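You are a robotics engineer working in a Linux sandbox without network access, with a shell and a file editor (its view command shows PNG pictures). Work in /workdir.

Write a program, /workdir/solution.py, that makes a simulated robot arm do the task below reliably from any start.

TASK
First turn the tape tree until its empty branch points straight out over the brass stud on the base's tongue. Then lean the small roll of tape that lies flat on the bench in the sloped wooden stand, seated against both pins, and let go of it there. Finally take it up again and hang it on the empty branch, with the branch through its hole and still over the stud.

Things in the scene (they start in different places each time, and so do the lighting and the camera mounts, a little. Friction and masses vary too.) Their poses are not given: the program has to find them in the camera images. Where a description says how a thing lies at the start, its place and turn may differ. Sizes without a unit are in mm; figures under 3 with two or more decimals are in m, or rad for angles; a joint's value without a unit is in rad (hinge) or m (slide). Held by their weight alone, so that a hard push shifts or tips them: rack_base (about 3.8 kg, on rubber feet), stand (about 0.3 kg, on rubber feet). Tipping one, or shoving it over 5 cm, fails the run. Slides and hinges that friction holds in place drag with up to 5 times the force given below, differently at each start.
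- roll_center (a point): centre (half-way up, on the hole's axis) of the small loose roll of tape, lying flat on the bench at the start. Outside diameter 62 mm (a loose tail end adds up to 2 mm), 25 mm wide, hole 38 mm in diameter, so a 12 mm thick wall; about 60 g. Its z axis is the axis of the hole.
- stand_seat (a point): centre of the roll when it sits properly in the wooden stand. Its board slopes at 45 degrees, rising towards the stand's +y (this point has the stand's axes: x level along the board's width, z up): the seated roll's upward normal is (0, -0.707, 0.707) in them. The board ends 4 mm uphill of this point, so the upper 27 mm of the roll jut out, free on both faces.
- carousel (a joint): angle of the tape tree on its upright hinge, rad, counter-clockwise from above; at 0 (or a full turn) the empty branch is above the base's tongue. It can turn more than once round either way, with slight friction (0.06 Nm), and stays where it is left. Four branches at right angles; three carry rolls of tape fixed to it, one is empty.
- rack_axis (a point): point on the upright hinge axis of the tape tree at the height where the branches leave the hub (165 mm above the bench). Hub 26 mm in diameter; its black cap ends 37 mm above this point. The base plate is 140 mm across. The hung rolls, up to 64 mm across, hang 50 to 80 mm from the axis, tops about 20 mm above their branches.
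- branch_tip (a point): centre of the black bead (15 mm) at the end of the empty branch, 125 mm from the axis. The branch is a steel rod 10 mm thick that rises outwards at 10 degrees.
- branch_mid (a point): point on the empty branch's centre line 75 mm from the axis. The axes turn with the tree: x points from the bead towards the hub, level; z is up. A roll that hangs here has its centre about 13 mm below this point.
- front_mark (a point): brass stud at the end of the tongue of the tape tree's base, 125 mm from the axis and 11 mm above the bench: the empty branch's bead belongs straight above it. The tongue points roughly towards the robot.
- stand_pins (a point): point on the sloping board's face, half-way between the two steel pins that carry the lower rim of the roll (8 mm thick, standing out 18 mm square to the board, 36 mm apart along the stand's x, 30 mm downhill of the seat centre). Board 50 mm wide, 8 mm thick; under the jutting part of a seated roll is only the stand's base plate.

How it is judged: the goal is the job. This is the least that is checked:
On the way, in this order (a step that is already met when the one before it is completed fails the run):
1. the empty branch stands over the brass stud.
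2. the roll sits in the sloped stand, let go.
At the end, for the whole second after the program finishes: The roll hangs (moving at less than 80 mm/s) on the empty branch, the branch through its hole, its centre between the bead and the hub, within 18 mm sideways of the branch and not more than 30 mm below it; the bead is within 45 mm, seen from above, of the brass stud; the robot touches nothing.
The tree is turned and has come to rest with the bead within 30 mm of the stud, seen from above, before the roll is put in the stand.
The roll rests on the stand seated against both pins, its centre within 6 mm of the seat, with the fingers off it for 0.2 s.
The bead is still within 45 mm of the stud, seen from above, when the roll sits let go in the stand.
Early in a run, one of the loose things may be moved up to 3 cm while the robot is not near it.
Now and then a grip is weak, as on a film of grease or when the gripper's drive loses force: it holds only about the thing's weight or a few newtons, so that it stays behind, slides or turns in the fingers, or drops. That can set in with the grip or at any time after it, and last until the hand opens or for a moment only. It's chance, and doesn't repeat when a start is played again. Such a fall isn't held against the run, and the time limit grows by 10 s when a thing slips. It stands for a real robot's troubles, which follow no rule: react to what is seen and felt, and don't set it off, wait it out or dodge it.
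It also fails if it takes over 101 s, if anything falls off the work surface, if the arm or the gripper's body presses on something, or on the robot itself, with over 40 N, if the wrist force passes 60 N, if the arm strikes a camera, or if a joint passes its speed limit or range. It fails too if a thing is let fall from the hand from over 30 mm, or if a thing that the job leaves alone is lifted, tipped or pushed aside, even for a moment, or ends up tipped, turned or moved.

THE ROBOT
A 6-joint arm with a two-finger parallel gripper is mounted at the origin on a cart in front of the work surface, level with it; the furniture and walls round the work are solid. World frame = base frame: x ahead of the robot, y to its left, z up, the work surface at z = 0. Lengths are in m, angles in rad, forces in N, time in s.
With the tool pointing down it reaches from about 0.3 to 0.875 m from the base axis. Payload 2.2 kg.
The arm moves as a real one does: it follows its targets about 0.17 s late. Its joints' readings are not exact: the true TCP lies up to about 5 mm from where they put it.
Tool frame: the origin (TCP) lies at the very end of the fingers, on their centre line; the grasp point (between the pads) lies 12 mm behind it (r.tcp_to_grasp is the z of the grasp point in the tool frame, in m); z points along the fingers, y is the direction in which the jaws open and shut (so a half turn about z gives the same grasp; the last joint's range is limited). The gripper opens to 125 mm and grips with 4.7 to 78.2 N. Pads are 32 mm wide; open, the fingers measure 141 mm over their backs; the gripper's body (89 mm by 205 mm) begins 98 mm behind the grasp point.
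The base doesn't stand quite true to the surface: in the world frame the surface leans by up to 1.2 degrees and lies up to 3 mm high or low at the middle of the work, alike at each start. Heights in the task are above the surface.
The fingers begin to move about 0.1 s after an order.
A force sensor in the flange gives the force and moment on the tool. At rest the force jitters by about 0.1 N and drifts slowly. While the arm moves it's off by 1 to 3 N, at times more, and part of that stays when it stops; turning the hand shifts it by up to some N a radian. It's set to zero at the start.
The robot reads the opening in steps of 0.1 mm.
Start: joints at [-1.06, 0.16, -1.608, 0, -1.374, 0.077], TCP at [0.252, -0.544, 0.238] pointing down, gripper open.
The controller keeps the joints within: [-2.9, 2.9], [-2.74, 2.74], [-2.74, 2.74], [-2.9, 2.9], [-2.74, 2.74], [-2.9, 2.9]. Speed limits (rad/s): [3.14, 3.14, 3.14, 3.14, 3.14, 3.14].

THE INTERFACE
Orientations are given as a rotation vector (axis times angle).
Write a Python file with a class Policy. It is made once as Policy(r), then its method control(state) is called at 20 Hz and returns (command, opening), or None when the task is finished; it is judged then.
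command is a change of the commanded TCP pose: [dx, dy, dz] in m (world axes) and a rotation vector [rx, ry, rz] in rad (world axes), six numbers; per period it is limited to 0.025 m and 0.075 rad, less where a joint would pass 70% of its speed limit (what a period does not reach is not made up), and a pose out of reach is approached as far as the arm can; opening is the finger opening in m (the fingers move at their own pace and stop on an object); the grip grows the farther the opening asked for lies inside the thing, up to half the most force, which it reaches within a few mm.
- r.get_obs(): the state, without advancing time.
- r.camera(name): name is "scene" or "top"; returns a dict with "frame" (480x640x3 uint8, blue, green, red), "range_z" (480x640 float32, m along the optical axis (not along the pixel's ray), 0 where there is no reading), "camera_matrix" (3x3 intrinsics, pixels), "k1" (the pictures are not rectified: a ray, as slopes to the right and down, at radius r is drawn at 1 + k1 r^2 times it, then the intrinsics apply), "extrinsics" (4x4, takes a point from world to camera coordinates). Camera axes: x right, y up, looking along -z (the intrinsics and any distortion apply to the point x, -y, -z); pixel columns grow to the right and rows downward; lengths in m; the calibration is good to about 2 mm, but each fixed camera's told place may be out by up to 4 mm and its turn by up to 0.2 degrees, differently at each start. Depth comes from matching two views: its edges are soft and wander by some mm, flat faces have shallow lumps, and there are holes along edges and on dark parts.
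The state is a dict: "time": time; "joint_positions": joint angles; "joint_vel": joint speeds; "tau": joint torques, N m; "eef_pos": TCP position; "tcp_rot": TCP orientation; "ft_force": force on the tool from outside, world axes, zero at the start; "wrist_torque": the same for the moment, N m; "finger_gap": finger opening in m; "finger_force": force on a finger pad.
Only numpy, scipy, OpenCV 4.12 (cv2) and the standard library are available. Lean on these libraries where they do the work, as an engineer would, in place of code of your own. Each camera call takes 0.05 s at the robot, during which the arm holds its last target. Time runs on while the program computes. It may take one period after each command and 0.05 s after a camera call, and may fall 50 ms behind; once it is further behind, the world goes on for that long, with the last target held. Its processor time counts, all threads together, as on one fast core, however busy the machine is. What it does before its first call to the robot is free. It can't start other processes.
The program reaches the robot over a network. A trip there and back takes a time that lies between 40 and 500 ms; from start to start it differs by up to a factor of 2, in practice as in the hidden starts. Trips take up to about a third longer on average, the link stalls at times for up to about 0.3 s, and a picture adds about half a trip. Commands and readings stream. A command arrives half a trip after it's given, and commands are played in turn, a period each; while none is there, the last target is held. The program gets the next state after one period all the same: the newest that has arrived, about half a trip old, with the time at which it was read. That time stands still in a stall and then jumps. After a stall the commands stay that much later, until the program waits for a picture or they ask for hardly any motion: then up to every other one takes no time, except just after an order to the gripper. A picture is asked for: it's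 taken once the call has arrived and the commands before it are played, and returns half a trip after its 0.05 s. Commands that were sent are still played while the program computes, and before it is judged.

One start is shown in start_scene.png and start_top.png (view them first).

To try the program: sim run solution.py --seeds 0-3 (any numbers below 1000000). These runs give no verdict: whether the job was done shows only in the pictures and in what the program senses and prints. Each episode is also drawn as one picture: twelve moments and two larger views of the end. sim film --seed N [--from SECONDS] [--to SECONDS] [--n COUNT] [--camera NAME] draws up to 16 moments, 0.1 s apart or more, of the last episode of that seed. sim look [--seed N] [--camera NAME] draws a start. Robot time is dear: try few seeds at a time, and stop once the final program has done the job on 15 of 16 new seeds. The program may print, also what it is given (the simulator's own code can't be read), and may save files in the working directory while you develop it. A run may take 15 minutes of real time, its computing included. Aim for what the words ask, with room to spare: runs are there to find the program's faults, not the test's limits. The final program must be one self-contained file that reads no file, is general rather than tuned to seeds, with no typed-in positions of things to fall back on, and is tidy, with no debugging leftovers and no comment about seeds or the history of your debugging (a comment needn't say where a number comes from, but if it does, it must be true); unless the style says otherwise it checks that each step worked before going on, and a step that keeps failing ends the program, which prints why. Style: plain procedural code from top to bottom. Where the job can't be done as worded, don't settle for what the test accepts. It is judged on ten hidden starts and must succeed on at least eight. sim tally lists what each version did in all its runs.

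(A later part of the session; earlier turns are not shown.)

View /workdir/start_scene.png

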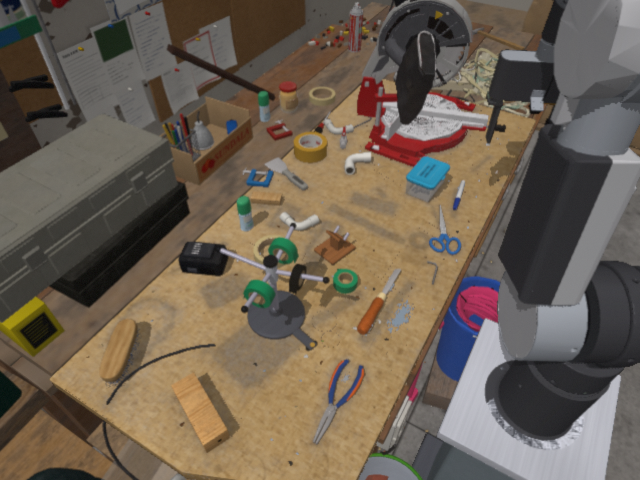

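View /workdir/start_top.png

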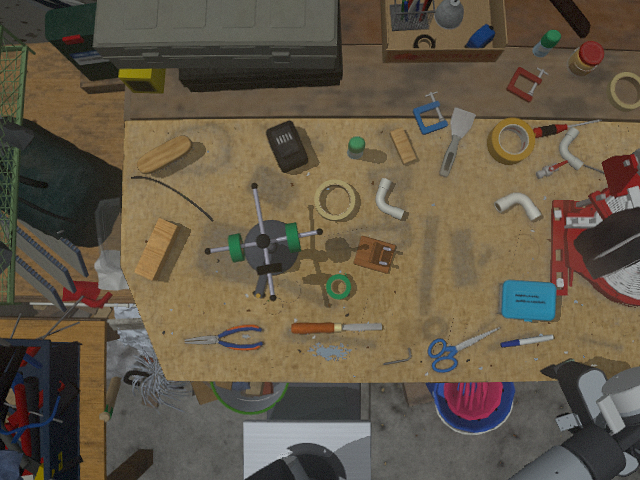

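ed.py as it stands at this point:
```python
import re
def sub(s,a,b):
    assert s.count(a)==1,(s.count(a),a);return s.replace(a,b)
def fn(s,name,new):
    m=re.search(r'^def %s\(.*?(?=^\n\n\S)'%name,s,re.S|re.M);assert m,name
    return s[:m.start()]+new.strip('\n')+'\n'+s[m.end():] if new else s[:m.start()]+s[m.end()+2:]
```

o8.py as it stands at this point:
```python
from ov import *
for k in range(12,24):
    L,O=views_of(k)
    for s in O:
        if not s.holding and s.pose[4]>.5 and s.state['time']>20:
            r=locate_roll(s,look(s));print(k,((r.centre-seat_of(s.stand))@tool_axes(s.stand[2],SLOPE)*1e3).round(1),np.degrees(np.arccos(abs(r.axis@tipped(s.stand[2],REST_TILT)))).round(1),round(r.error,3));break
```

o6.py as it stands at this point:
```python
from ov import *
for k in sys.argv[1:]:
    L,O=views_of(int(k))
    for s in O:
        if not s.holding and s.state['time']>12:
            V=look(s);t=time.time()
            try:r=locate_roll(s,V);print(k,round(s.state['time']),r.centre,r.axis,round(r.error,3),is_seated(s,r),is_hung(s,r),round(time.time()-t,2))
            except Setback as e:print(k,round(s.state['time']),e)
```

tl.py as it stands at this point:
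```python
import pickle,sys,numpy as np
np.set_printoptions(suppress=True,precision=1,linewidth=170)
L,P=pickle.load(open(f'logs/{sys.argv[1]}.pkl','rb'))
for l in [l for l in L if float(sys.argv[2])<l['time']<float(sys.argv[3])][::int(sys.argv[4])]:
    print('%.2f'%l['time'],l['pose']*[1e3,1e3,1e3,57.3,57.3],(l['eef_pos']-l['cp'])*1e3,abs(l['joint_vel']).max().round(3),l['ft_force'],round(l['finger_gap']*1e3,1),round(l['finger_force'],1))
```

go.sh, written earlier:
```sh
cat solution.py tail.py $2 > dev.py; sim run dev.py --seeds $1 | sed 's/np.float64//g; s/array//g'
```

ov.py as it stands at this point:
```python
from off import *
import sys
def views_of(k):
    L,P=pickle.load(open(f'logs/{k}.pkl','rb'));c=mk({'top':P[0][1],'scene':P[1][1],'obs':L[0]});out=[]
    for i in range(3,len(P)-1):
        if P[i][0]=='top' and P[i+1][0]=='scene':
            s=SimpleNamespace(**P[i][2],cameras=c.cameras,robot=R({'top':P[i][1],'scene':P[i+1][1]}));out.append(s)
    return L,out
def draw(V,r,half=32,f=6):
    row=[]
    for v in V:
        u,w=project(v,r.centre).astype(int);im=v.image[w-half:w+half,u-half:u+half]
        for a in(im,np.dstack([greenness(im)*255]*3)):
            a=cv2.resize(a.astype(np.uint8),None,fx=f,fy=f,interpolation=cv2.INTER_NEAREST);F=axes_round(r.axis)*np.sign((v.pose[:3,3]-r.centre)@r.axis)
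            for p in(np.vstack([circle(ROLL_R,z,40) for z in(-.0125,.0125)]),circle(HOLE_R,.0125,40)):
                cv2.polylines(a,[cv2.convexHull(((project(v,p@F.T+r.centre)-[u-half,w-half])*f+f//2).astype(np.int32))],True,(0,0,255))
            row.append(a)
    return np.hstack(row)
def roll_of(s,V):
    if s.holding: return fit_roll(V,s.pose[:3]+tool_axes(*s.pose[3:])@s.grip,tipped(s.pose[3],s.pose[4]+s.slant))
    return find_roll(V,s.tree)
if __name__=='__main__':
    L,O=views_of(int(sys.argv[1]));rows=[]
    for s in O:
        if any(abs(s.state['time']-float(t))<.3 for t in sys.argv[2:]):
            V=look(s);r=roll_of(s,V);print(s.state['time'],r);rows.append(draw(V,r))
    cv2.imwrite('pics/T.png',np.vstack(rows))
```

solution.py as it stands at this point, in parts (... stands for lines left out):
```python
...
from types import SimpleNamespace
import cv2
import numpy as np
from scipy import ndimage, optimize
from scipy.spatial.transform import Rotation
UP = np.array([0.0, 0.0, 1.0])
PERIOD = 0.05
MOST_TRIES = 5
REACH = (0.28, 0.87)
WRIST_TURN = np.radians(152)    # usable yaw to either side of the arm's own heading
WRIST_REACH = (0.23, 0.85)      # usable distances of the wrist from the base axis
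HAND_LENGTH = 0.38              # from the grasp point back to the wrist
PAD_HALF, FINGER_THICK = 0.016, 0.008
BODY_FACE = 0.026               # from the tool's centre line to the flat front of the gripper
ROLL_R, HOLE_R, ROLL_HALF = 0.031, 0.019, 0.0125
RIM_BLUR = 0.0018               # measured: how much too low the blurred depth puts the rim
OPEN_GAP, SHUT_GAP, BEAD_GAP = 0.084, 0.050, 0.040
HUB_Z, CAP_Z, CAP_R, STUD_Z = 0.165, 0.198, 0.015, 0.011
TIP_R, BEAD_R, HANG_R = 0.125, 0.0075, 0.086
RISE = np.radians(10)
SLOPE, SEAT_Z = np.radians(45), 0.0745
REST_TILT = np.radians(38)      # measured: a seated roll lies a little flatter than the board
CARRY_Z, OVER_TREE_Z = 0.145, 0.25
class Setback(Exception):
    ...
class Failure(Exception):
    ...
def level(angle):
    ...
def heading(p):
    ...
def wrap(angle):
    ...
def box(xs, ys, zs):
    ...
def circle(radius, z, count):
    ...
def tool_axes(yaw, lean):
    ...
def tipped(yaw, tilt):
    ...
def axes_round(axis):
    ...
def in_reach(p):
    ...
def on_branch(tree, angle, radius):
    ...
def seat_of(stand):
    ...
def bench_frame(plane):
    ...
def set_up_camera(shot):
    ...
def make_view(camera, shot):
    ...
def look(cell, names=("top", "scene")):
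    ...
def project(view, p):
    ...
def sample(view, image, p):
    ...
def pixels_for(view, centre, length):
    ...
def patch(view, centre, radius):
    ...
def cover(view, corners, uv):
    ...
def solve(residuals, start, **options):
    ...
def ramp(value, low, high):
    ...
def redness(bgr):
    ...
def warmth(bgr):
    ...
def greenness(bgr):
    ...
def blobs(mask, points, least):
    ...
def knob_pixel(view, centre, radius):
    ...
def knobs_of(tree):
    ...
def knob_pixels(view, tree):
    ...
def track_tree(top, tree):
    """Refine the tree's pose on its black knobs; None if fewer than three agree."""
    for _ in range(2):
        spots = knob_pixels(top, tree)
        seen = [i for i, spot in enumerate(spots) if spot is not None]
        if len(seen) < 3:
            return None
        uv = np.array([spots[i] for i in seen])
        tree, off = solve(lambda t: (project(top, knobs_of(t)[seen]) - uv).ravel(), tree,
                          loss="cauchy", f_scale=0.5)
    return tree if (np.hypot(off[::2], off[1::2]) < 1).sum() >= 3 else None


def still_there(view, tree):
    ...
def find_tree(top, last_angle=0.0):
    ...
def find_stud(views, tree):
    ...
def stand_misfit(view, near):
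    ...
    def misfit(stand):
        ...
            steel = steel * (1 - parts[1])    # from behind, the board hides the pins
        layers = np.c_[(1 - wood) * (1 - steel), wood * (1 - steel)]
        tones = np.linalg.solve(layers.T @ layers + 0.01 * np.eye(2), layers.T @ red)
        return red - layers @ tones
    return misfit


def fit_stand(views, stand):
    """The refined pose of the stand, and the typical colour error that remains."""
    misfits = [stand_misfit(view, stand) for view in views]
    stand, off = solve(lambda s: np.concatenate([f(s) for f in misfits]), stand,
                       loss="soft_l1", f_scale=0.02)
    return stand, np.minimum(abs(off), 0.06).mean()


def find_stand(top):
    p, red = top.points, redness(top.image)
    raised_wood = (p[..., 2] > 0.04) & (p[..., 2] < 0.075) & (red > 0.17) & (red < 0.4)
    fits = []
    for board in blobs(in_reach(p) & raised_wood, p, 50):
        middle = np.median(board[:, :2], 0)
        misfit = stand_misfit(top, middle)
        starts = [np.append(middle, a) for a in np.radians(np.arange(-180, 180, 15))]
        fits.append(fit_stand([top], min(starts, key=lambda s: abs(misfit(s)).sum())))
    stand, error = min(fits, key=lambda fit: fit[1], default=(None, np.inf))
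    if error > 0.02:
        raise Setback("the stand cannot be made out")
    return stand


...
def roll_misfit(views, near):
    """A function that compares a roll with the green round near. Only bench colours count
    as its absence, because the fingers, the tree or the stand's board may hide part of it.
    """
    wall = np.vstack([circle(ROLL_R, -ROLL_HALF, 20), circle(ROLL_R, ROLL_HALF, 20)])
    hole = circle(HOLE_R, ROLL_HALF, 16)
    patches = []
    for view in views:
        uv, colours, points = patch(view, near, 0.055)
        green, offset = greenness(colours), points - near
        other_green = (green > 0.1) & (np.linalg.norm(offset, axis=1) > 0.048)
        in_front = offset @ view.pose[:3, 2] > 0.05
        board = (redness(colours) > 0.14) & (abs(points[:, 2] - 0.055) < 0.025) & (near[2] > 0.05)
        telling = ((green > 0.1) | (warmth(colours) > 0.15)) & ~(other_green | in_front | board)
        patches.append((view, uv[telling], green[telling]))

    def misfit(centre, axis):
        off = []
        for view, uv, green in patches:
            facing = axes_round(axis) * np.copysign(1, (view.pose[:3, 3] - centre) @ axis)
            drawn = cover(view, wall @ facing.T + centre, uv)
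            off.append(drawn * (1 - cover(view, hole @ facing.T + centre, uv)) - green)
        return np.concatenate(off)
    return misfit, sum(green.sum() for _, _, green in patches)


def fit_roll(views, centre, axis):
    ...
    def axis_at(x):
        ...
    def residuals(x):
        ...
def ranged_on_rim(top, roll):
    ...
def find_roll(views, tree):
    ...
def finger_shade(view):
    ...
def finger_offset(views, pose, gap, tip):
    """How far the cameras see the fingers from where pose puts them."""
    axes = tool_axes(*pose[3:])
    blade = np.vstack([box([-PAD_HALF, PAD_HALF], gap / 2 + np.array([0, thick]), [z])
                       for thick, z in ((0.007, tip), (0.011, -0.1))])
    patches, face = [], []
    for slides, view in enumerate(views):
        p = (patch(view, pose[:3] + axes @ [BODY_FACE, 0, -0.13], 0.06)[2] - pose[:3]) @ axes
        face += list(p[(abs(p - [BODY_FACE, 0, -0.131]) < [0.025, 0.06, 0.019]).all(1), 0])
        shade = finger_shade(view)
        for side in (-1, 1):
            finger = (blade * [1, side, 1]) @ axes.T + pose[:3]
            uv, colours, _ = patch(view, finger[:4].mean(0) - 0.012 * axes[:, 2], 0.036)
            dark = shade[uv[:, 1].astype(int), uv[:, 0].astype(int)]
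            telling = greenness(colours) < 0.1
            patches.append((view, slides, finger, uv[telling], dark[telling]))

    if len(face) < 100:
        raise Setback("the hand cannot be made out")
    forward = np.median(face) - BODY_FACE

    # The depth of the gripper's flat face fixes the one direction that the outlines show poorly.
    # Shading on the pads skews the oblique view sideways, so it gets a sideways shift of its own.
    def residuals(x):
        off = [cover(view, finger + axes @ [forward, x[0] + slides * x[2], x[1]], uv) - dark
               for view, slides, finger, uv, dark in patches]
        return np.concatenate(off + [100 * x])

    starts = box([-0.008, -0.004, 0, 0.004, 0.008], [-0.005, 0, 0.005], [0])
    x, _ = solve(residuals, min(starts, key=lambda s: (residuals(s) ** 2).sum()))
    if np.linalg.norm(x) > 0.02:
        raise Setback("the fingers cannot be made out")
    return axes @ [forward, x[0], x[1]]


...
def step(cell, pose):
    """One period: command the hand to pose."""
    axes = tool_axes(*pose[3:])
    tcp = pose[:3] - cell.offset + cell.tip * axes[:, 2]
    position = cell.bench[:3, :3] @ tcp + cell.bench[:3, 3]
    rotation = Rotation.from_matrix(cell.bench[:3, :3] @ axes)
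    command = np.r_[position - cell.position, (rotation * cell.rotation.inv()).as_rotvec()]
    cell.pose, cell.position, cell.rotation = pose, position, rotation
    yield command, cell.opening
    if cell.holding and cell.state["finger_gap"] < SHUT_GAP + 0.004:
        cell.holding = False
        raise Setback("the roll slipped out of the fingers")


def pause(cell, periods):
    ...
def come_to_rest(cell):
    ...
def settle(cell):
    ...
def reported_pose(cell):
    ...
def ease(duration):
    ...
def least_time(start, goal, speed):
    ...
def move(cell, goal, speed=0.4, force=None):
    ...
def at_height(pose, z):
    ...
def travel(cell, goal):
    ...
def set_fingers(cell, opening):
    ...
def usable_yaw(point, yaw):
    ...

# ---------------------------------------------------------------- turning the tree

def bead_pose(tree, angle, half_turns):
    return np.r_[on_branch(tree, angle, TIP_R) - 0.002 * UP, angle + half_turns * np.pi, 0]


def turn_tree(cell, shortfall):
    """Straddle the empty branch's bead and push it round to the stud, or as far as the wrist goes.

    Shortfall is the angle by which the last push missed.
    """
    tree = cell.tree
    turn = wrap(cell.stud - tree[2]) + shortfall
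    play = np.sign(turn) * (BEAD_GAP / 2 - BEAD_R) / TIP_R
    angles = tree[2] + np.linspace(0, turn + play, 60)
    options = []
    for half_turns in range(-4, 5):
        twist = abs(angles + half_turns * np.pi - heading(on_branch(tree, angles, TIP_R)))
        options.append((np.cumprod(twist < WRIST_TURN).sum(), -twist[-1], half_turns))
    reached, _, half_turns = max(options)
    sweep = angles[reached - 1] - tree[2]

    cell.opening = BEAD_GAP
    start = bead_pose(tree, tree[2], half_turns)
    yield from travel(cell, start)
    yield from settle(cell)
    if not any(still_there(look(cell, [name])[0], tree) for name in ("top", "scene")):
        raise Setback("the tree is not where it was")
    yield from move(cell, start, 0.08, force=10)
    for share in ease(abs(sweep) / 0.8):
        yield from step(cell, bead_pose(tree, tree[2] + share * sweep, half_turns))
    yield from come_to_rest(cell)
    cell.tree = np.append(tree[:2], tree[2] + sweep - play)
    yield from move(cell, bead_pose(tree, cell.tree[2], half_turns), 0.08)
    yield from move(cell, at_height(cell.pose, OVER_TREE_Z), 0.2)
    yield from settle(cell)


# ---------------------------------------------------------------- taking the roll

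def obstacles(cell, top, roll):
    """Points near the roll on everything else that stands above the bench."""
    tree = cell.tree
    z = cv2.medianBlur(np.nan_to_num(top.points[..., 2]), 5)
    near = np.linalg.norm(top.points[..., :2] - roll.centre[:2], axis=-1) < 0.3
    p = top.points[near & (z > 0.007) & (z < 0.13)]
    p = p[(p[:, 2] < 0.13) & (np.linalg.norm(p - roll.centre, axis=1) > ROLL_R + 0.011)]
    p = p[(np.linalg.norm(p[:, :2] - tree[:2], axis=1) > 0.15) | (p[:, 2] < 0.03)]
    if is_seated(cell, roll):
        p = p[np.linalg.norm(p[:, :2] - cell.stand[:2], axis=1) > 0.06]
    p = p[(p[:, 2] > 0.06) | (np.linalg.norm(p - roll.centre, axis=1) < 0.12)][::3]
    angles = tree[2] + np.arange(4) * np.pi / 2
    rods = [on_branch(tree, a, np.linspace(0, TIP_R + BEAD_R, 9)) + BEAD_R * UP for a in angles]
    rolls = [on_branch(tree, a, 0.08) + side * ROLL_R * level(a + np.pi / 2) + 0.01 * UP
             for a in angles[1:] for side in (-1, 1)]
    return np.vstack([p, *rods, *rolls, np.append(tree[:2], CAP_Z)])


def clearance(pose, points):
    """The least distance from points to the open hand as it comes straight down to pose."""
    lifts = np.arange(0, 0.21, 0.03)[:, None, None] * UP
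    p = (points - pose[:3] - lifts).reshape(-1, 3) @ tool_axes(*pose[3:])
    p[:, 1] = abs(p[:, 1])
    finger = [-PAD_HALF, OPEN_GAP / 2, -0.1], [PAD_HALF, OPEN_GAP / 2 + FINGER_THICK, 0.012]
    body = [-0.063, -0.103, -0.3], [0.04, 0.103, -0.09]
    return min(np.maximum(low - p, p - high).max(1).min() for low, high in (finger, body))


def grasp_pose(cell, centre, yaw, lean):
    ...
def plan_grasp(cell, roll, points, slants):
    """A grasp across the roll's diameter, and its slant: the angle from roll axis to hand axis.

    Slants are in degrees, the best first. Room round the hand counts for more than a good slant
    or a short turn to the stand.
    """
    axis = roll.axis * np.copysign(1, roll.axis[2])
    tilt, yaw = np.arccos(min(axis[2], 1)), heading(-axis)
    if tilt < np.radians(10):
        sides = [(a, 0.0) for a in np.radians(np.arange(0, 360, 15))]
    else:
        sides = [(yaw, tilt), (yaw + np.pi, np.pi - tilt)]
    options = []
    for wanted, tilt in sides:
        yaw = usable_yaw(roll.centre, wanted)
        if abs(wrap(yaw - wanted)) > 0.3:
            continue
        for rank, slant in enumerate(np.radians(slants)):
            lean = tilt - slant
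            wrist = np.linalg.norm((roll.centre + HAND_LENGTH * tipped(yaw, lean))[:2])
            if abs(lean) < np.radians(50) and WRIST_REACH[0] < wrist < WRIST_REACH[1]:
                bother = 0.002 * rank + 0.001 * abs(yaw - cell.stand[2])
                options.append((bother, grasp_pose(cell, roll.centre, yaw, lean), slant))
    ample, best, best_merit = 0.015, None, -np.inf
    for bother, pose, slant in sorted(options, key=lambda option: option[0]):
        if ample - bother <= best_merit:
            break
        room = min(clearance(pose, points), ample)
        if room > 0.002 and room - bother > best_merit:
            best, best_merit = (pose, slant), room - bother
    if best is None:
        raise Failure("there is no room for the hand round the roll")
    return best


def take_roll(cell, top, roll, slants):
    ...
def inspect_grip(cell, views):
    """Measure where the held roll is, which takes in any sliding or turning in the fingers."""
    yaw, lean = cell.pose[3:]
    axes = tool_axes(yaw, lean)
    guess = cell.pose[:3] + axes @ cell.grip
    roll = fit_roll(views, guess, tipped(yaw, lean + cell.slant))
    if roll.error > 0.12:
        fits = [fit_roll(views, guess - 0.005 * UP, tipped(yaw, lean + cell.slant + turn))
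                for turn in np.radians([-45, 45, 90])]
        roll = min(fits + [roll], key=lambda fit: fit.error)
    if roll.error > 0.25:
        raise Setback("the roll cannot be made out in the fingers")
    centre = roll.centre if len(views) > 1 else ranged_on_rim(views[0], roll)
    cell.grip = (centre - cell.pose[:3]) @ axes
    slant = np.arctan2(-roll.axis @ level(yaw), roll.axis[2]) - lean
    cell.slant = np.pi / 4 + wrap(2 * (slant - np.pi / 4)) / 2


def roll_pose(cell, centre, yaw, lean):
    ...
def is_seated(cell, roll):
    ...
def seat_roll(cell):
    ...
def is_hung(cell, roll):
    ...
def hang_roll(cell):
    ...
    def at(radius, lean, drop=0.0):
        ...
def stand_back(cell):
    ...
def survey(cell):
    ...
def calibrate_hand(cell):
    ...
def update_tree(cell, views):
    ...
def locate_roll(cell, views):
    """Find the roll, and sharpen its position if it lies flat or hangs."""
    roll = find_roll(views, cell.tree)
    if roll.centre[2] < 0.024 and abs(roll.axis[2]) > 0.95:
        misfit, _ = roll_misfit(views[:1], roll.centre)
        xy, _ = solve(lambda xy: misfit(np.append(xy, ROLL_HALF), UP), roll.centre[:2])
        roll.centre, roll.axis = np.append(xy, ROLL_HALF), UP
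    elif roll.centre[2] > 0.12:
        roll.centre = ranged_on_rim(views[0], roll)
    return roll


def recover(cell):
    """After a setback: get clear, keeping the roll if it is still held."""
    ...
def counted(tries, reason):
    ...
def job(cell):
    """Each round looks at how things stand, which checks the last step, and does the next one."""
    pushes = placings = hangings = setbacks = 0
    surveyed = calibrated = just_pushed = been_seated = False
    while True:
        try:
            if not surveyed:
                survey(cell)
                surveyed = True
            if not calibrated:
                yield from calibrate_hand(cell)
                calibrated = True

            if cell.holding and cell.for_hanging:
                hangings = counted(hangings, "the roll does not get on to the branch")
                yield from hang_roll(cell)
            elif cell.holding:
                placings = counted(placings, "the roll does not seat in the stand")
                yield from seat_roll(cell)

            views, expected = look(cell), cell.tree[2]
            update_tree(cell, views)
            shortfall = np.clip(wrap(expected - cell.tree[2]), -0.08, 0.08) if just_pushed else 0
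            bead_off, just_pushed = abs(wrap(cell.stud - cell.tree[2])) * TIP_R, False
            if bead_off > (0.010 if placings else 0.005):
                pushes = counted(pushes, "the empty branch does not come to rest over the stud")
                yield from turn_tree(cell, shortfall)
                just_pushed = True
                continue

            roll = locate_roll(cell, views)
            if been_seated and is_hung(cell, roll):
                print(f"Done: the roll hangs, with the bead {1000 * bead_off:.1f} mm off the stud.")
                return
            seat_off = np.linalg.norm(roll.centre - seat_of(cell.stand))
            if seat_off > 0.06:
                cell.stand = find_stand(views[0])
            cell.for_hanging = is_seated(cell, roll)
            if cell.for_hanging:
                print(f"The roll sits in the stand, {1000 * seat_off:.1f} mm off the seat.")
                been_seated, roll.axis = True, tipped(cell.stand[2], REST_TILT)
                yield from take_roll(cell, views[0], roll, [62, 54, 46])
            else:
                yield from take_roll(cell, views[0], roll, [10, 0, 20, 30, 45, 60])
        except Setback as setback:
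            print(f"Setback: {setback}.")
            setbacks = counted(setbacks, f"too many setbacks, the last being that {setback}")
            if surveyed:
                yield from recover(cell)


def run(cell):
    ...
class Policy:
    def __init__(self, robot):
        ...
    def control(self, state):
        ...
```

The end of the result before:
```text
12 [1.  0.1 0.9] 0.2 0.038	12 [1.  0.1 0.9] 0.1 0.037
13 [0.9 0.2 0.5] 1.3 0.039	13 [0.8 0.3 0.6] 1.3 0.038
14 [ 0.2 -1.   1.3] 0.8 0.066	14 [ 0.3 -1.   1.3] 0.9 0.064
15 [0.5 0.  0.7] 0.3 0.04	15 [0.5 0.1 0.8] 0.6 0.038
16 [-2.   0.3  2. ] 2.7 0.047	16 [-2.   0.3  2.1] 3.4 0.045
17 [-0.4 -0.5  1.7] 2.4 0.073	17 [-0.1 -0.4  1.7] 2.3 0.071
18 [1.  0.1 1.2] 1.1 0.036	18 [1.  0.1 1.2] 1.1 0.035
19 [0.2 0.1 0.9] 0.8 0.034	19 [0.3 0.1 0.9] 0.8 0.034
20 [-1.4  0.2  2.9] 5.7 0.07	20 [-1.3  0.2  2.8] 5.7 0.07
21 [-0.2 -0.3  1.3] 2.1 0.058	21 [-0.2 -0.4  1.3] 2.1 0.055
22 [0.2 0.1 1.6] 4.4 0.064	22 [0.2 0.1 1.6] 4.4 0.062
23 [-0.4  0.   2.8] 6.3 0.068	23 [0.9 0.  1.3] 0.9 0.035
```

```bash
cd /workdir; OMP_NUM_THREADS=1 python3 ov.py 20 28.6; cp pics/T.png pics/a.png;  OMP_NUM_THREADS=1 python3 ov.py 22 28.6; python3 -c "
import cv2,numpy as np;cv2.imwrite('pics/T.png',np.vstack([cv2.imread('pics/a.png'),cv2.imread('pics/T.png')]))"
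```

View /workdir/pics/T.png

```text
28.625 namespace(centre=array([ 0.51  , -0.4018,  0.0716]), axis=array([-0.1298, -0.661 ,  0.7391]), error=np.float64(0.06957089474645108))
28.5917 namespace(centre=array([ 0.5786, -0.3107,  0.0735]), axis=array([ 0.2846, -0.6115,  0.7383]), error=np.float64(0.06201119834112084))
```

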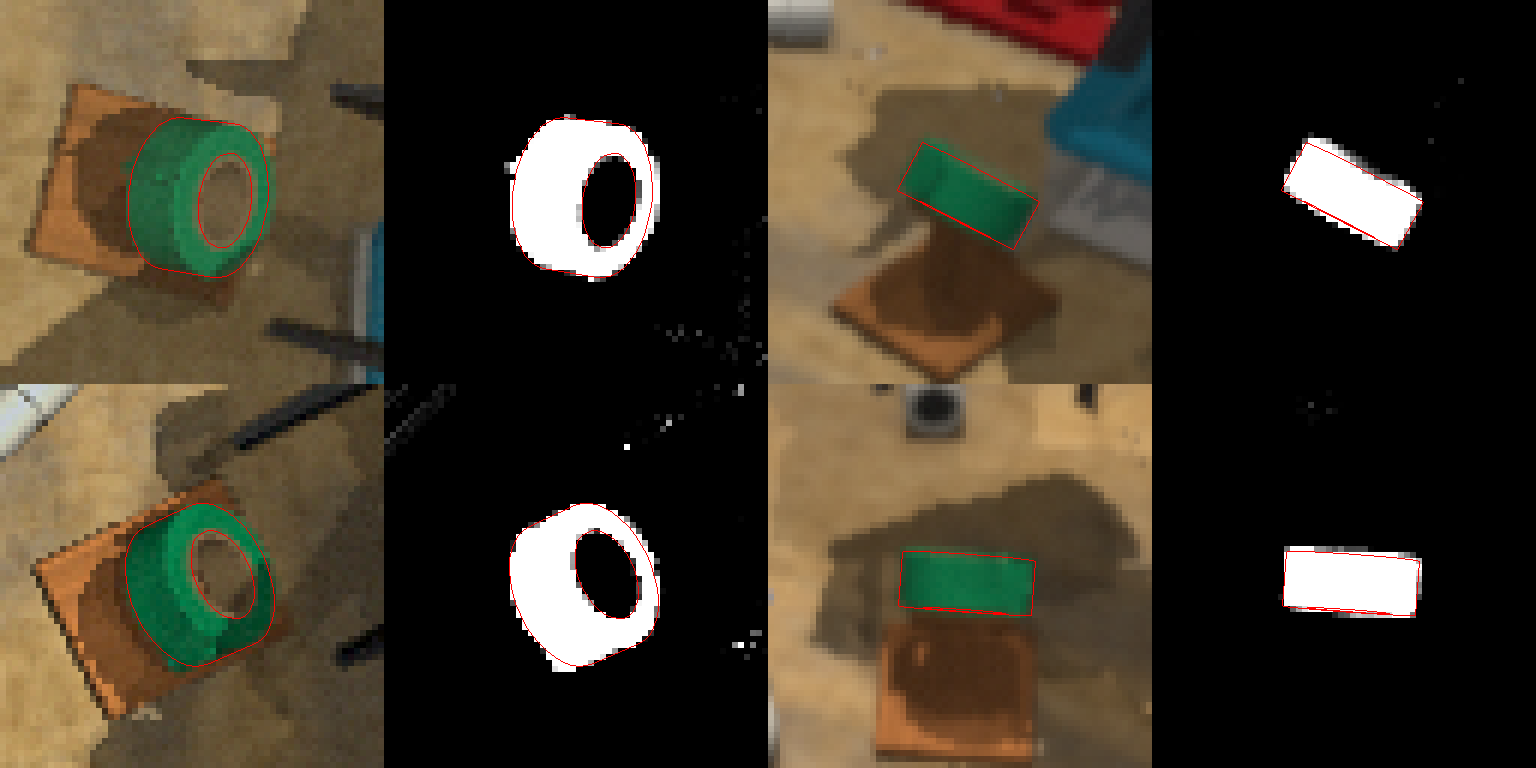

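```bash
cd /workdir; cat > e11.py <<'E'
from ed import *
s=open('solution.py').read()
s=sub(s,'''        board = (redness(colours) > 0.14) & (abs(points[:, 2] - 0.055) < 0.025) & (near[2] > 0.05)
''','')
s=sub(s,"~(other_green | in_front | board)","~(other_green | in_front)")
s=sub(s,"the fingers, the tree or the stand's board may","the hand or the tree may")
s=sub(s,'''            facing = axes_round(axis) * np.copysign(1, (view.pose[:3, 3] - centre) @ axis)
            drawn = cover(view, wall @ facing.T + centre, uv)
            off.append(drawn * (1 - cover(view, hole @ facing.T + centre, uv)) - green)
''','''            sight = view.pose[:3, 3] - centre
            face_on = sight @ axis / np.linalg.norm(sight)
            facing = axes_round(axis) * np.copysign(1, face_on)
            opening = cover(view, hole @ facing.T + centre, uv) * ramp(abs(face_on), 0, 0.2)
            off.append(cover(view, wall @ facing.T + centre, uv) * (1 - opening) - green)
''')
open('solution.py','w').write(s)
E
python3 e11.py; OMP_NUM_THREADS=1 python3 o8.py
cat > o9.py <<'E'
from ov import *
for k in range(12,24):
    L,O=views_of(k)
    for s in O:
        if s.holding and s.pose[2]<.16:
            g,sl=s.grip.copy(),s.slant;inspect_grip(s,look(s));print(k,((s.grip-g)*1e3).round(1),np.degrees(s.slant-sl).round(1),end=' | ')
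    P=pickle.load(open(f'logs/{k}.pkl','rb'))[1];c=O[0]
    for n,d,v in P:
        if n=='top' and v.get('holding') and v['pose'][2]>.17:
            s=SimpleNamespace(**v);g,sl=s.grip.copy(),s.slant;inspect_grip(s,[make_view(c.cameras['top'],d)]);print('hang',((s.grip-g)*1e3).round(1),np.degrees(s.slant-sl).round(1),end='')
    print()
E
OMP_NUM_THREADS=1 python3 o9.py; OMP_NUM_THREADS=1 python3 o6.py 12 14 18 21 22 | grep 'True [0-9]'
```

```text
12 [0.5 0.1 1.3] 0.3 0.034
13 [0.9 0.2 0.6] 0.9 0.039
14 [ 0.1 -1.   1.4] 1.0 0.065
15 [-0.   0.1  1.1] 0.4 0.038
16 [-1.   0.3  1.2] 0.3 0.036
17 [ 0.2 -0.4  1.2] 2.0 0.073
18 [0.4 0.1 1.7] 1.4 0.035
19 [0.2 0.1 0.9] 0.8 0.034
20 [-1.   0.2  2.6] 5.5 0.064
21 [-0.7 -0.2  1.8] 2.8 0.061
22 [0.4 0.1 1.4] 4.3 0.058
23 [-0.2 -0.   2.6] 6.4 0.061
12 [ 1.6 -0.4  0.2] 0.4 | hang [-5.  -1.6  2.7] 1.7
13 [ 0.7 -0.9 -0.1] -4.0 | hang [-4.  -3.4 -1.1] -0.7
14 [0.  0.7 0.6] -0.1 | hang [-1.9 -2.7 -2.6] 1.0
15 [ 0.5 -0.   1.1] 1.1 | hang [-1.5 -4.6 -1.8] 6.0
16 [1.3 0.9 0. ] 0.1 | hang [ 0.2 -5.3 -3.9] 3.7
17 [1.3 0.6 1.6] 0.2 | hang [-3.9 -2.7 -1.7] -5.0
18 [ 2.3  0.2 -1.6] 0.5 | 18 [ 4.6  0.7 -1.2] 0.7 | hang [-4.2 -1.9 -2.4] -0.6
19 [ 2.8  0.4 -3. ] 0.6 | 19 [ 2.3  0.5 -2.2] 0.8 | hang [-3.3 -2.6 -1.9] -3.0
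20 [0.4 0.4 0.8] 0.7 | 20 [1.4 0.4 0.5] 1.2 | hang [-5.3 -2.8 -2.7] -7.5
21 [-3.5  0.7  1.7] -0.7 | 21 [-0.6  0.5  1. ] 0.9 | hang [-7.2 -2.7  0.8] -1.0
22 [1.3 1.2 1.5] -0.4 | 22 [ 1.4  1.1 -0.2] 0.4 | hang [-5.2 -5.5 -1.8] -0.6
23 [0.7 0.3 0.5] 1.0 | 23 [ 0.6  0.6 -2.3] 0.0 | hang [-6.  -1.7 -3.3] 0.3
12 43 [0.5349 0.0782 0.1592] [ 0.9818 -0.0666 -0.1776] 0.041 False True 0.12
14 44 [0.5477 0.1929 0.1619] [ 0.9668 -0.1783 -0.183 ] 0.079 False True 0.26
18 72 [0.5043 0.1284 0.1601] [ 0.9256 -0.3276 -0.1894] 0.101 False True 0.47
21 76 [0.5815 0.0957 0.1568] [ 0.9686  0.1816 -0.1696] 0.098 False True 0.06
22 72 [0.6082 0.2132 0.1596] [-0.9768  0.1261  0.173 ] 0.11 False True 0.38
```

```bash
cd /workdir; cat > e12.py <<'E'
from ed import *
s=open('solution.py').read()
s=sub(s,'''    cell.slant = np.pi / 4 + wrap(2 * (slant - np.pi / 4)) / 2
''','''    slant = np.pi / 4 + wrap(2 * (slant - np.pi / 4)) / 2
    if abs(slant - cell.slant) > np.radians(8):    # less is within the fit's error when edge-on
        cell.slant = slant
''')
s=sub(s,'''        roll.centre = ranged_on_rim(views[0], roll)
    return roll
''','''        roll.centre = ranged_on_rim(views[0], roll)
    elif np.linalg.norm(roll.centre - seat_of(cell.stand)) < 0.015:
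        again = fit_roll(views, seat_of(cell.stand), tipped(cell.stand[2], REST_TILT))
        roll = min(roll, again, key=lambda fit: fit.error)
    return roll
''')
s=sub(s,"if it lies flat or hangs.","if it lies flat, hangs or is in the stand.")
open('solution.py','w').write(s)
E
python3 e12.py; OMP_NUM_THREADS=1 python3 o8.py | tail -5; awk 'length>100{print FNR": "length}' solution.py; sim run solution.py --seeds 100-103
```

```text
19 [0.2 0.1 0.9] 0.8 0.034
20 [-0.3  0.3  1.5] 0.9 0.033
21 [-0.7 -0.2  1.8] 2.8 0.061
22 [0.6 0.1 0.8] 1.0 0.041
23 [0.2 0.  1.7] 0.7 0.033
seed 100: ran (66.93 s, 0.34 s of it while the program computed)
  peaks (forces smoothed over 0.04 s; joint_speed as a share of its limit): {'wrist_N': 6.34, 'joint_speed': 0.61}
  printed:
    Setback: the roll slipped out of the fingers.
    The roll sits in the stand, 1.3 mm off the seat.
    Done: the roll hangs, with the bead 0.2 mm off the stud.
seed 101: ran (28.78 s, 0.36 s of it while the program computed)
  peaks (forces smoothed over 0.04 s; joint_speed as a share of its limit): {'wrist_N': 2.26, 'joint_speed': 0.61}
  printed:
    Setback: the tape tree cannot be made out.
    Giving up: there is no room for the hand round the roll.
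seed 102: ran (49.48 s, 0.3 s of it while the program computed)
  peaks (forces smoothed over 0.04 s; joint_speed as a share of its limit): {'wrist_N': 3.45, 'joint_speed': 0.66}
  printed:
    The roll sits in the stand, 1.4 mm off the seat.
    Done: the roll hangs, with the bead 0.6 mm off the stud.
seed 103: ran (55.16 s, 0.53 s of it while the program computed)
  peaks (forces smoothed over 0.04 s; joint_speed as a share of its limit): {'wrist_N': 3.15, 'joint_speed': 0.59}
  printed:
    The roll sits in the stand, 1.3 mm off the seat.
    Done: the roll hangs, with the bead 0.5 mm off the stud.
seed 100 drawn, picture: /workdir/pics/film_41_100.png
seed 101 drawn, picture: /workdir/pics/film_41_101.png
seed 102 drawn, picture: /workdir/pics/film_41_102.png
seed 103 drawn, picture: /workdir/pics/film_41_103.png
4 run
```

View /workdir/pics/film_41_101.png

```bash
cd /workdir; bash go.sh 101 | cut -c1-200
```

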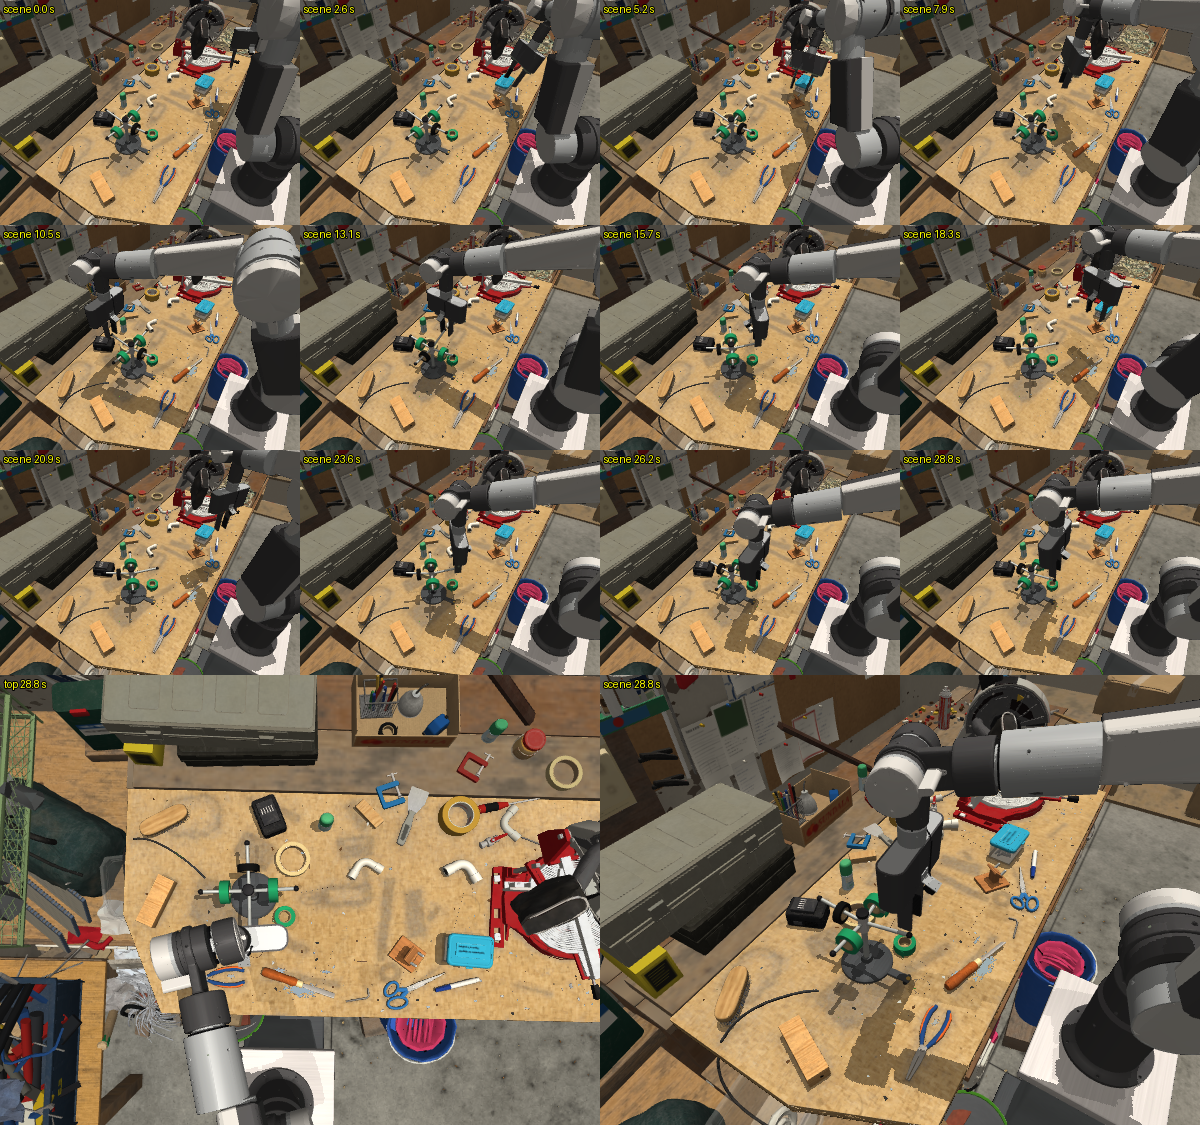

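```text
seed 101: stopped at 26.44 s: joint 6 passed its speed limit (26.44 s, 0.24 s of it while the program computed)
  peaks (forces smoothed over 0.04 s; joint_speed as a share of its limit): {'wrist_N': 20.15, 'joint_speed': 1.54}
  printed:
      0.0 track_tree (([629.7, 107.8,  85.9]), 'err mm', (187.4))
      4.6   miss 4.3
      5.0 calibrate_hand [ 4.3 -0.5 -4.7]
      5.0 track_tree None
      5.0 track_tree (([605.9,  91.5,  86. ]), 'err mm', (-212.1))
     14.6   guarded 10 peak [ 7.5  1.8 -2.8]
     16.2 track_tree (([    605.9,      91.8, -606786.8]), 'err mm', (75.4))
seed 101 drawn, picture: /workdir/pics/film_42_101.png
1 run
```

```bash
cd /workdir; cat > e13.py <<'E'
from ed import *
s=open('solution.py').read()
s=sub(s,'''        tree, off = solve(lambda t: (project(top, knobs_of(t)[seen]) - uv).ravel(), tree,
                          loss="cauchy", f_scale=0.5)
    return tree if''','''        fit, off = solve(lambda t: (project(top, knobs_of(t)[seen]) - uv).ravel(), tree,
                         loss="cauchy", f_scale=0.5)
        if np.linalg.norm(knobs_of(fit) - knobs_of(tree), axis=1).max() > 0.025:
            return None
        tree = np.append(fit[:2], wrap(fit[2]))
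    return tree if''')
s=sub(s,"    return stand, np.minimum(abs(off), 0.06).mean()","    return np.append(stand[:2], wrap(stand[2])), np.minimum(abs(off), 0.06).mean()")
s=sub(s,'''    axes = tool_axes(*pose[3:])
    tcp = ''','''    if not (abs(pose - cell.pose) < [0.05, 0.05, 0.05, 0.16, 0.16]).all():
        raise Failure("the planned path has a jump in it")
    axes = tool_axes(*pose[3:])
    tcp = ''')
s=sub(s,'''def turn_tree(cell, shortfall):
    """Straddle the empty branch's bead and push it round to the stud, or as far as the wrist goes.

    Shortfall is the angle by which the last push missed.
    """
    tree = cell.tree
    turn = wrap(cell.stud - tree[2]) + shortfall
''','''def push_bead(cell, turn):
    """Straddle the empty branch's bead and push it round by turn, or as far as the wrist goes.

    Returns the part of the turn that is left.
    """
    tree = np.append(cell.tree[:2], wrap(cell.tree[2]))
''')
s=sub(s,'''0.2)
    yield from settle(cell)


# ---------------------------------------------------------------- taking''','''0.2)
    yield from settle(cell)
    return angles[-1] - angles[reached - 1]


def turn_tree(cell, shortfall):
    """Bring the bead over the stud. Shortfall is the angle by which the last try missed."""
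    left = yield from push_bead(cell, wrap(cell.stud - cell.tree[2]) + shortfall)
    if abs(left) > 0.02:
        yield from push_bead(cell, left)


# ---------------------------------------------------------------- taking''')
s=sub(s,'''    p = top.points[near & (z > 0.007) & (z < 0.13)]
''','''    fringe = cv2.dilate((z > 0.13).astype(np.uint8), np.ones((11, 11)))    # blur round high things
    p = top.points[near & (z > 0.007) & (fringe == 0)]
''')
s=sub(s,'raise Failure("there is no room','raise Setback("there is no room')
s=sub(s,'''def clearance(''','''def arm_hides(top, roll):
    """Whether the arm covers some of the bench where the fingers would go."""
    return (patch(top, roll.centre, 0.06)[2][:, 2] > 0.23).sum() > 30


def clearance(''')
s=sub(s,'''            seat_off = np.linalg.norm(roll.centre - seat_of(cell.stand))
            if seat_off > 0.06:
''','''            seat_off = np.linalg.norm(roll.centre - seat_of(cell.stand))
            if seat_off > 0.06:
                if arm_hides(views[0], roll):
                    yield from stand_back(cell)
                    views = look(cell)
                    roll = locate_roll(cell, views)
''')
open('solution.py','w').write(s)
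E
python3 e13.py;  awk 'length>100{print FNR": "length}' solution.py; OMP_NUM_THREADS=1 python3 off.py | grep stand | cut -c1-60 | head -12; bash go.sh 101 | cut -c1-200
```

```text
0 [0.4  0.12 0.04] stand [ 0.5479 -0.1834  2.2193] 0.0114 ro
1 [0.27 0.13 0.02] stand [ 0.5248 -0.3643  1.721 ] 0.0112 ro
2 [0.26 0.12 0.02] stand [ 0.5425 -0.2622  1.2386] 0.0107 ro
3 [0.38 0.18 0.04] stand [ 0.4659 -0.2104  1.4481] 0.0106 ro
4 [0.39 0.14 0.03] stand [ 0.5056 -0.2863  1.3236] 0.01 roll
5 [0.31 0.18 0.03] stand [ 0.4482 -0.2065  1.3192] 0.0108 ro
6 [0.41 0.19 0.03] stand [ 0.6487 -0.2203  1.9335] 0.0099 ro
7 [0.3  0.14 0.03] stand [ 0.4123 -0.168   1.6871] 0.0112 ro
8 [0.38 0.19 0.02] stand [ 0.535  -0.312   1.5292] 0.0113 ro
9 [0.37 0.16 0.02] stand [ 0.464  -0.3563  1.8312] 0.0106 ro
10 [0.26 0.1  0.02] stand [ 0.6079 -0.319   1.5987] 0.0102 r
11 [0.25 0.11 0.02] stand [ 0.4661 -0.3618  1.3135] 0.0107 r
seed 101: ran (72.46 s, 0.6 s of it while the program computed)
  peaks (forces smoothed over 0.04 s; joint_speed as a share of its limit): {'wrist_N': 19.59, 'joint_speed': 0.61}
  printed:
      0.0 track_tree (([629.6, 107.8,  85.9]), 'err mm', (187.4))
      4.6   miss 4.3
      5.0 calibrate_hand [ 4.4 -0.5 -4.6]
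      5.0 track_tree None
      5.0 track_tree (([605.9,  91.5,  86. ]), 'err mm', (-212.1))
     14.7   guarded 10 peak [ 7.5  1.7 -1.4]
     22.6   guarded 10 peak [ 1.7 -0.7 -2.5]
     24.2 track_tree (([ 605.6,   92.6, -178.6]), 'err mm', (-4.1))
     24.2 locate_roll (([543.9,  -3.2,  12.5]), ([  0.,   0., 100.]), (0.069), 'stand', ([ 436.9, -374.5,   54.2]), 'vs seat', ([ 213.4, -130.1,  301.1]), 'vs branch', ([-21.9, -94.3, 167.7]))
     27.2 locate_roll (([543.9,  -3.2,  12.5]), ([  0.,   0., 100.]), (0.054), 'stand', ([ 436.9, -374.5,   54.2]), 'vs seat', ([ 213.4, -130. ,  301.1]), 'vs branch', ([-21.9, -94.3, 167.7]))
     27.2 plan_grasp (([ 543.9,   -3.2,   27.4, -135. ,  -45. ]), 'room', 17)
     32.6   guarded 10 peak [-1.3 -0.2 -0.8]
     33.1 set_fingers (61.3, 16.4, ([ 3.6, -0.6,  2.8]))
    Setback: the roll slipped out of the fingers.
     34.3 set_fingers (84.0, 0.0, ([ 3.1, -0.5,  2.6]))
     37.9 track_tree (([ 606.2,   91.1, -178.1]), 'err mm', (-3.0))
     37.9 locate_roll (([544.2,  -2.2,  12.5]), ([  0.,   0., 100.]), (0.049), 'stand', ([ 436.9, -374.5,   54.3]), 'vs seat', ([ 214.3, -129.9,  301.9]), 'vs branch', ([-20.9, -91.1, 167.7]))
     37.9 plan_grasp (([ 544.2,   -2.2,   27.4, -135. ,  -45. ]), 'room', 17)
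     43.2   guarded 10 peak [ 0.4  0.9 -0.7]
     43.7 set_fingers (60.9, 39.1, ([ 3.1, -0.5,  3.5]))
     48.3 inspect_grip (([9.9, 1. , 9.2]), (45.0))
    Setback: the hand met something in its way.
     53.1 inspect_grip (([10.9,  1.3,  9. ]), (45.0))
    Setback: the hand met something in its way.
     58.0 inspect_grip (([10.8,  1. , 10. ]), (45.0))
    Setback: the hand met something in its way.
     63.0 inspect_grip (([10.8,  1.3,  9.6]), (45.0))
    Setback: the hand met something in its way.
     68.1 inspect_grip (([10.5,  0.9, 10.6]), (45.0))
    Setback: the hand met something in its way.
    Giving up: too many setbacks, the last being that the hand met something in its way.
    log 24 qmax [1.07, 0.56, 2.24, 1.15, 1.77, 2.7]
seed 101 drawn, picture: /workdir/pics/film_43_101.png
1 run
```

```bash
cd /workdir; python3 tl.py 24 48.2 52 2; cat > o10.py <<'E'
from ov import *
L,O=views_of(24);s=[s for s in O if s.holding][1];V=look(s);r=roll_of(s,V);print(r,s.stand,s.pose);cv2.imwrite('pics/T.png',draw(V,r,48,4))
E
OMP_NUM_THREADS=1 python3 o10.py; sim film --seed 101 --from 49.6 --to 51.4 --n 4 --camera scene
```

View /workdir/pics/T.png

```text
48.21 [ 441.9 -367.6  145.  -125.6   30. ] [0.6 0.2 2.1] 0.031 [ 2.2 -1.5 -2.4] 60.9 39.1
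48.65 [ 441.9 -367.5  144.7 -125.6   29.7] [0.3 0.1 0.6] 0.005 [ 2.3 -1.1 -2. ] 60.9 39.1
48.75 [ 442.3 -367.1  142.7 -125.6   27.3] [-0.5 -0.7  2.7] 0.002 [ 2.5 -1.  -2.4] 60.9 39.1
48.85 [ 443.  -366.3  138.4 -125.5   22.3] [-1.7 -2.6  6.9] 0.105 [ 3.4 -0.8 -1.9] 60.9 39.1
48.95 [ 444.  -365.1  132.3 -125.3   15.2] [-3.6 -3.1 10.5] 0.357 [ 3.1  0.  -2. ] 60.9 39.1
49.05 [ 445.  -363.9  125.9 -125.2    7.8] [-5.  -3.9 13.7] 0.733 [ 3.5 -1.  -1.9] 60.9 39.1
49.14 [ 446.  -362.8  119.9 -125.1    0.7] [-6.9 -4.6 15.2] 1.003 [ 3.2 -1.2 -2.2] 60.9 39.1
49.25 [ 446.8 -361.9  115.5 -125.    -4.3] [-9.3 -2.8 11.9] 1.262 [ 1.1 -0.4 -1.3] 60.9 39.1
49.35 [ 447.1 -361.6  113.5 -124.9   -6.7] [-9.2 -1.8  7.9] 1.294 [ 3.5 -1.3 -0.6] 60.9 39.1
49.45 [ 447.1 -361.5  113.2 -124.9   -7. ] [-8.3 -1.3  3.8] 1.041 [ 2.3 -0.7  0.7] 60.9 39.1
49.55 [ 447.1 -361.5  113.1 -124.9   -7. ] [-6.5 -2.   0.8] 0.632 [ 1.3 -0.9 -0.4] 60.9 39.1
49.65 [ 447.1 -361.5  112.2 -124.9   -7. ] [-5.  -2.1  0.2] 0.299 [ 2.2 -0.7 -0.6] 60.9 39.1
49.75 [ 447.1 -361.5  110.2 -124.9   -7. ] [-3.4 -1.1  2. ] 0.127 [ 2.8 -0.7 -0.3] 60.9 39.1
49.85 [ 447.1 -361.5  107.4 -124.9   -7. ] [-1.4 -0.2  5. ] 0.052 [ 3.4  0.3 -0.3] 60.9 39.1
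49.95 [ 447.1 -361.5  104.4 -124.9   -7. ] [-0.9  0.8  7.1] 0.027 [ 2.9 -0.   0.2] 60.9 39.1
50.05 [ 447.1 -361.5  101.5 -124.9   -7. ] [-0.1  0.7  8.2] 0.058 [ 3.3  0.3 -0. ] 60.9 39.1
50.15 [ 447.1 -361.5   98.5 -124.9   -7. ] [ 0.8 -0.2  9.2] 0.057 [3.3 0.2 0.7] 60.9 39.1
50.25 [ 447.1 -361.5   95.6 -124.9   -7. ] [ 0.8 -0.4  9.3] 0.048 [ 2.7 -0.4 -0.4] 60.9 39.1
50.35 [ 447.1 -361.5   92.7 -124.9   -7. ] [ 0.2 -0.1  8.7] 0.055 [ 3.1 -0.9 -0.5] 60.9 39.1
50.45 [ 447.1 -361.5   90.2 -124.9   -7. ] [ 0.1 -0.   8.1] 0.054 [3.  0.2 0.4] 60.9 39.1
50.55 [ 447.1 -361.5   88.7 -124.9   -7. ] [0.8 0.6 7.4] 0.039 [3.7 2.2 6. ] 60.9 39.1
50.65 [ 447.1 -361.5   91.3 -124.9   -7. ] [2.  0.9 3.5] 0.023 [ 4.8  5.2 13.3] 60.9 39.1
50.75 [ 447.1 -361.5   97.1 -124.9   -7. ] [ 3.   1.3 -3.1] 0.016 [ 5.7  6.8 17.8] 60.9 39.1
50.84 [ 447.1 -361.5  102.9 -124.9   -7. ] [ 3.3  1.4 -9.1] 0.002 [ 5.5  7.1 17.4] 60.9 39.1
50.95 [ 447.1 -361.5  108.8 -124.9   -7. ] [  2.9   1.1 -14.7] 0.055 [5.5 3.1 5.4] 60.9 39.1
51.05 [ 447.1 -361.5  112.8 -124.9   -7. ] [ -0.7   0.9 -17. ] 0.125 [ 1.9 -0.6 -0.6] 60.9 39.1
51.15 [ 447.1 -361.5  113.3 -124.9   -7. ] [ -1.1   1.2 -11.9] 0.096 [ 3.  -0.9 -1.6] 60.9 39.1
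51.25 [ 447.1 -361.5  116.1 -124.9   -7. ] [ 0.1 -0.  -8. ] 0.071 [ 3.7  0.2 -0. ] 60.9 39.1
51.34 [ 447.1 -361.5  123.9 -124.9   -7. ] [  0.5  -0.3 -12.5] 0.046 [ 3.2  0.1 -0.4] 60.9 39.1
51.45 [ 447.1 -361.5  134.3 -124.9   -7. ] [ -0.1   0.4 -21.1] 0.068 [ 3.3  0.2 -0.9] 60.9 39.1
51.55 [ 447.1 -361.5  142.2 -124.9   -7. ] [ -0.4   0.7 -24.5] 0.121 [ 2.6  0.1 -1.6] 60.9 39.1
51.64 [ 447.1 -361.5  144.9 -124.9   -7. ] [ -0.    0.3 -19.5] 0.152 [ 3.5 -0.3 -1.1] 60.9 39.1
51.75 [ 447.1 -361.5  145.  -124.9   -7. ] [ 0.7 -0.4 -9.4] 0.129 [ 2.9 -0.5 -0.7] 60.9 39.1
51.85 [ 447.  -361.7  145.  -124.9   -5.8] [ 1.1 -0.4 -3.2] 0.071 [ 2.3 -0.2  0.3] 60.9 39.1
51.95 [ 446.5 -362.2  145.  -124.9   -2.1] [ 1.4  1.1 -1.1] 0.041 [ 2.8  0.5 -0. ] 60.9 39.1
namespace(centre=array([ 0.4331, -0.3777,  0.1427]), axis=array([0.5706, 0.783 , 0.2475]), error=np.float64(0.04252486455168432)) [ 0.4421 -0.367  -2.1799] [ 0.4421 -0.367   0.145  -2.1799  0.5236]
picture: /workdir/pics/part_1_101.png
```

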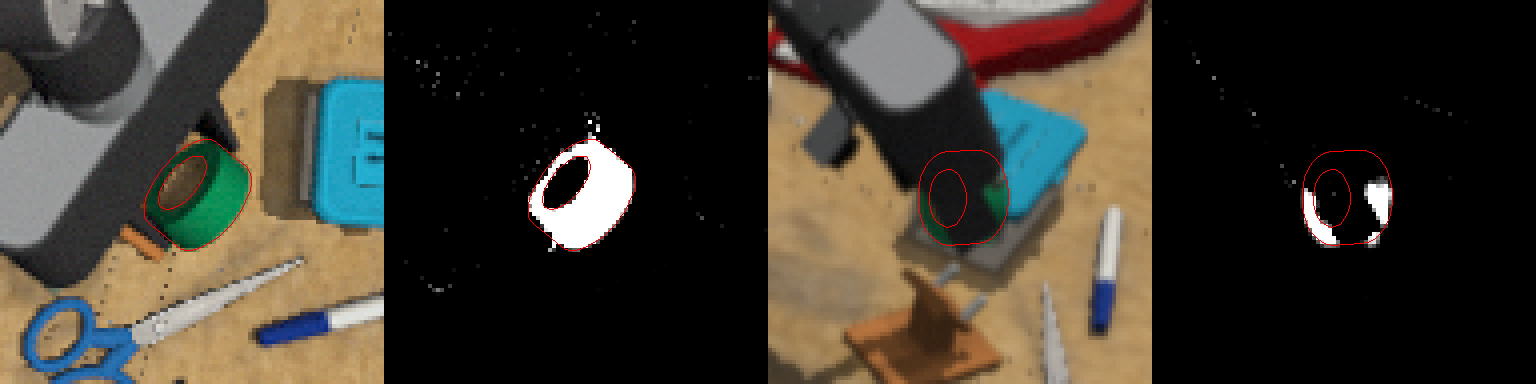

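```bash
cd /workdir; cat > e14.py <<'E'
from ed import *
s=open('solution.py').read()
s=sub(s,'''        fits.append(fit_stand([top], min(starts, key=lambda s: abs(misfit(s)).sum())))
''','''        start = min(starts, key=lambda s: abs(misfit(s)).sum())
        fits += [fit_stand([top], start + [0, 0, turn], middle) for turn in np.arange(4) * np.pi / 2]
''')
s=sub(s,'''def fit_stand(views, stand):''','''def fit_stand(views, stand):''')
s=s.replace("start + [0, 0, turn], middle)","start + [0, 0, turn])")
s=sub(s,"def find_stand(top):\n","def find_stand(top):\n    \"\"\"Fit each raised piece of brown wood, all four ways round, as the plate is nearly square.\"\"\"\n")
open('solution.py','w').write(s)
E
python3 e14.py; cat > o11.py <<'E'
from ov import *
import glob
shots=[pickle.load(open(f,'rb'))['top'] for f in sorted(glob.glob('data/*'))]
for k in list(range(16,25)):
    P=pickle.load(open(f'logs/{k}.pkl','rb'))[1];shots.append(P[0][1])
    if k==24: shots+=[d for n,d,v in P if n=='top' and 'state' in v and 23<v['state']['time']<39]
f0=S.fit_stand;Rr=[]
def f(*a):r=f0(*a);Rr.append(r);return r
S.fit_stand=f
for d in shots:
    Rr.clear();t=time.time();st=find_stand(make_view(set_up_camera(d),d));print(round(np.degrees(st[2])),np.sort([r[1] for r in Rr]).round(4),round(time.time()-t,2))
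E
OMP_NUM_THREADS=1 python3 o11.py
```

```text
127 [0.0123 0.0147 0.023  0.0238] 0.2
99 [0.0132 0.0154 0.0227 0.023 ] 0.23
92 [0.0115 0.0137 0.0216 0.0216] 0.26
75 [0.0121 0.0148 0.0213 0.0217] 0.24
71 [0.0125 0.0148 0.022  0.0225] 0.21
83 [0.0114 0.0139 0.0211 0.0223] 0.19
76 [0.0112 0.0139 0.0209 0.0213] 0.23
76 [0.0129 0.0152 0.0222 0.0225] 0.25
111 [0.0111 0.0132 0.0204 0.0216] 0.18
97 [0.0126 0.0149 0.0222 0.0239] 0.19
88 [0.012  0.0144 0.0221 0.0223] 0.26
105 [0.0115 0.0144 0.0209 0.0213] 0.25
92 [0.0115 0.0137 0.0216 0.0216] 0.25
105 [0.0115 0.0144 0.0209 0.0213] 0.24
75 [0.0121 0.0148 0.0213 0.0217] 0.23
55 [0.0128 0.0155 0.0226 0.0231] 0.24
73 [0.0113 0.0138 0.0205 0.0214] 0.23
103 [0.012  0.0143 0.0215 0.0222] 0.23
115 [0.012  0.0144 0.0221 0.0225] 0.14
78 [0.0114 0.0139 0.0206 0.0209] 0.16
54 [0.0104 0.013  0.0203 0.0208] 0.13
54 [0.0104 0.0127 0.0204 0.0209] 0.13
54 [0.0106 0.0131 0.0205 0.0209] 0.13
54 [0.0105 0.013  0.0205 0.0209] 0.13
```

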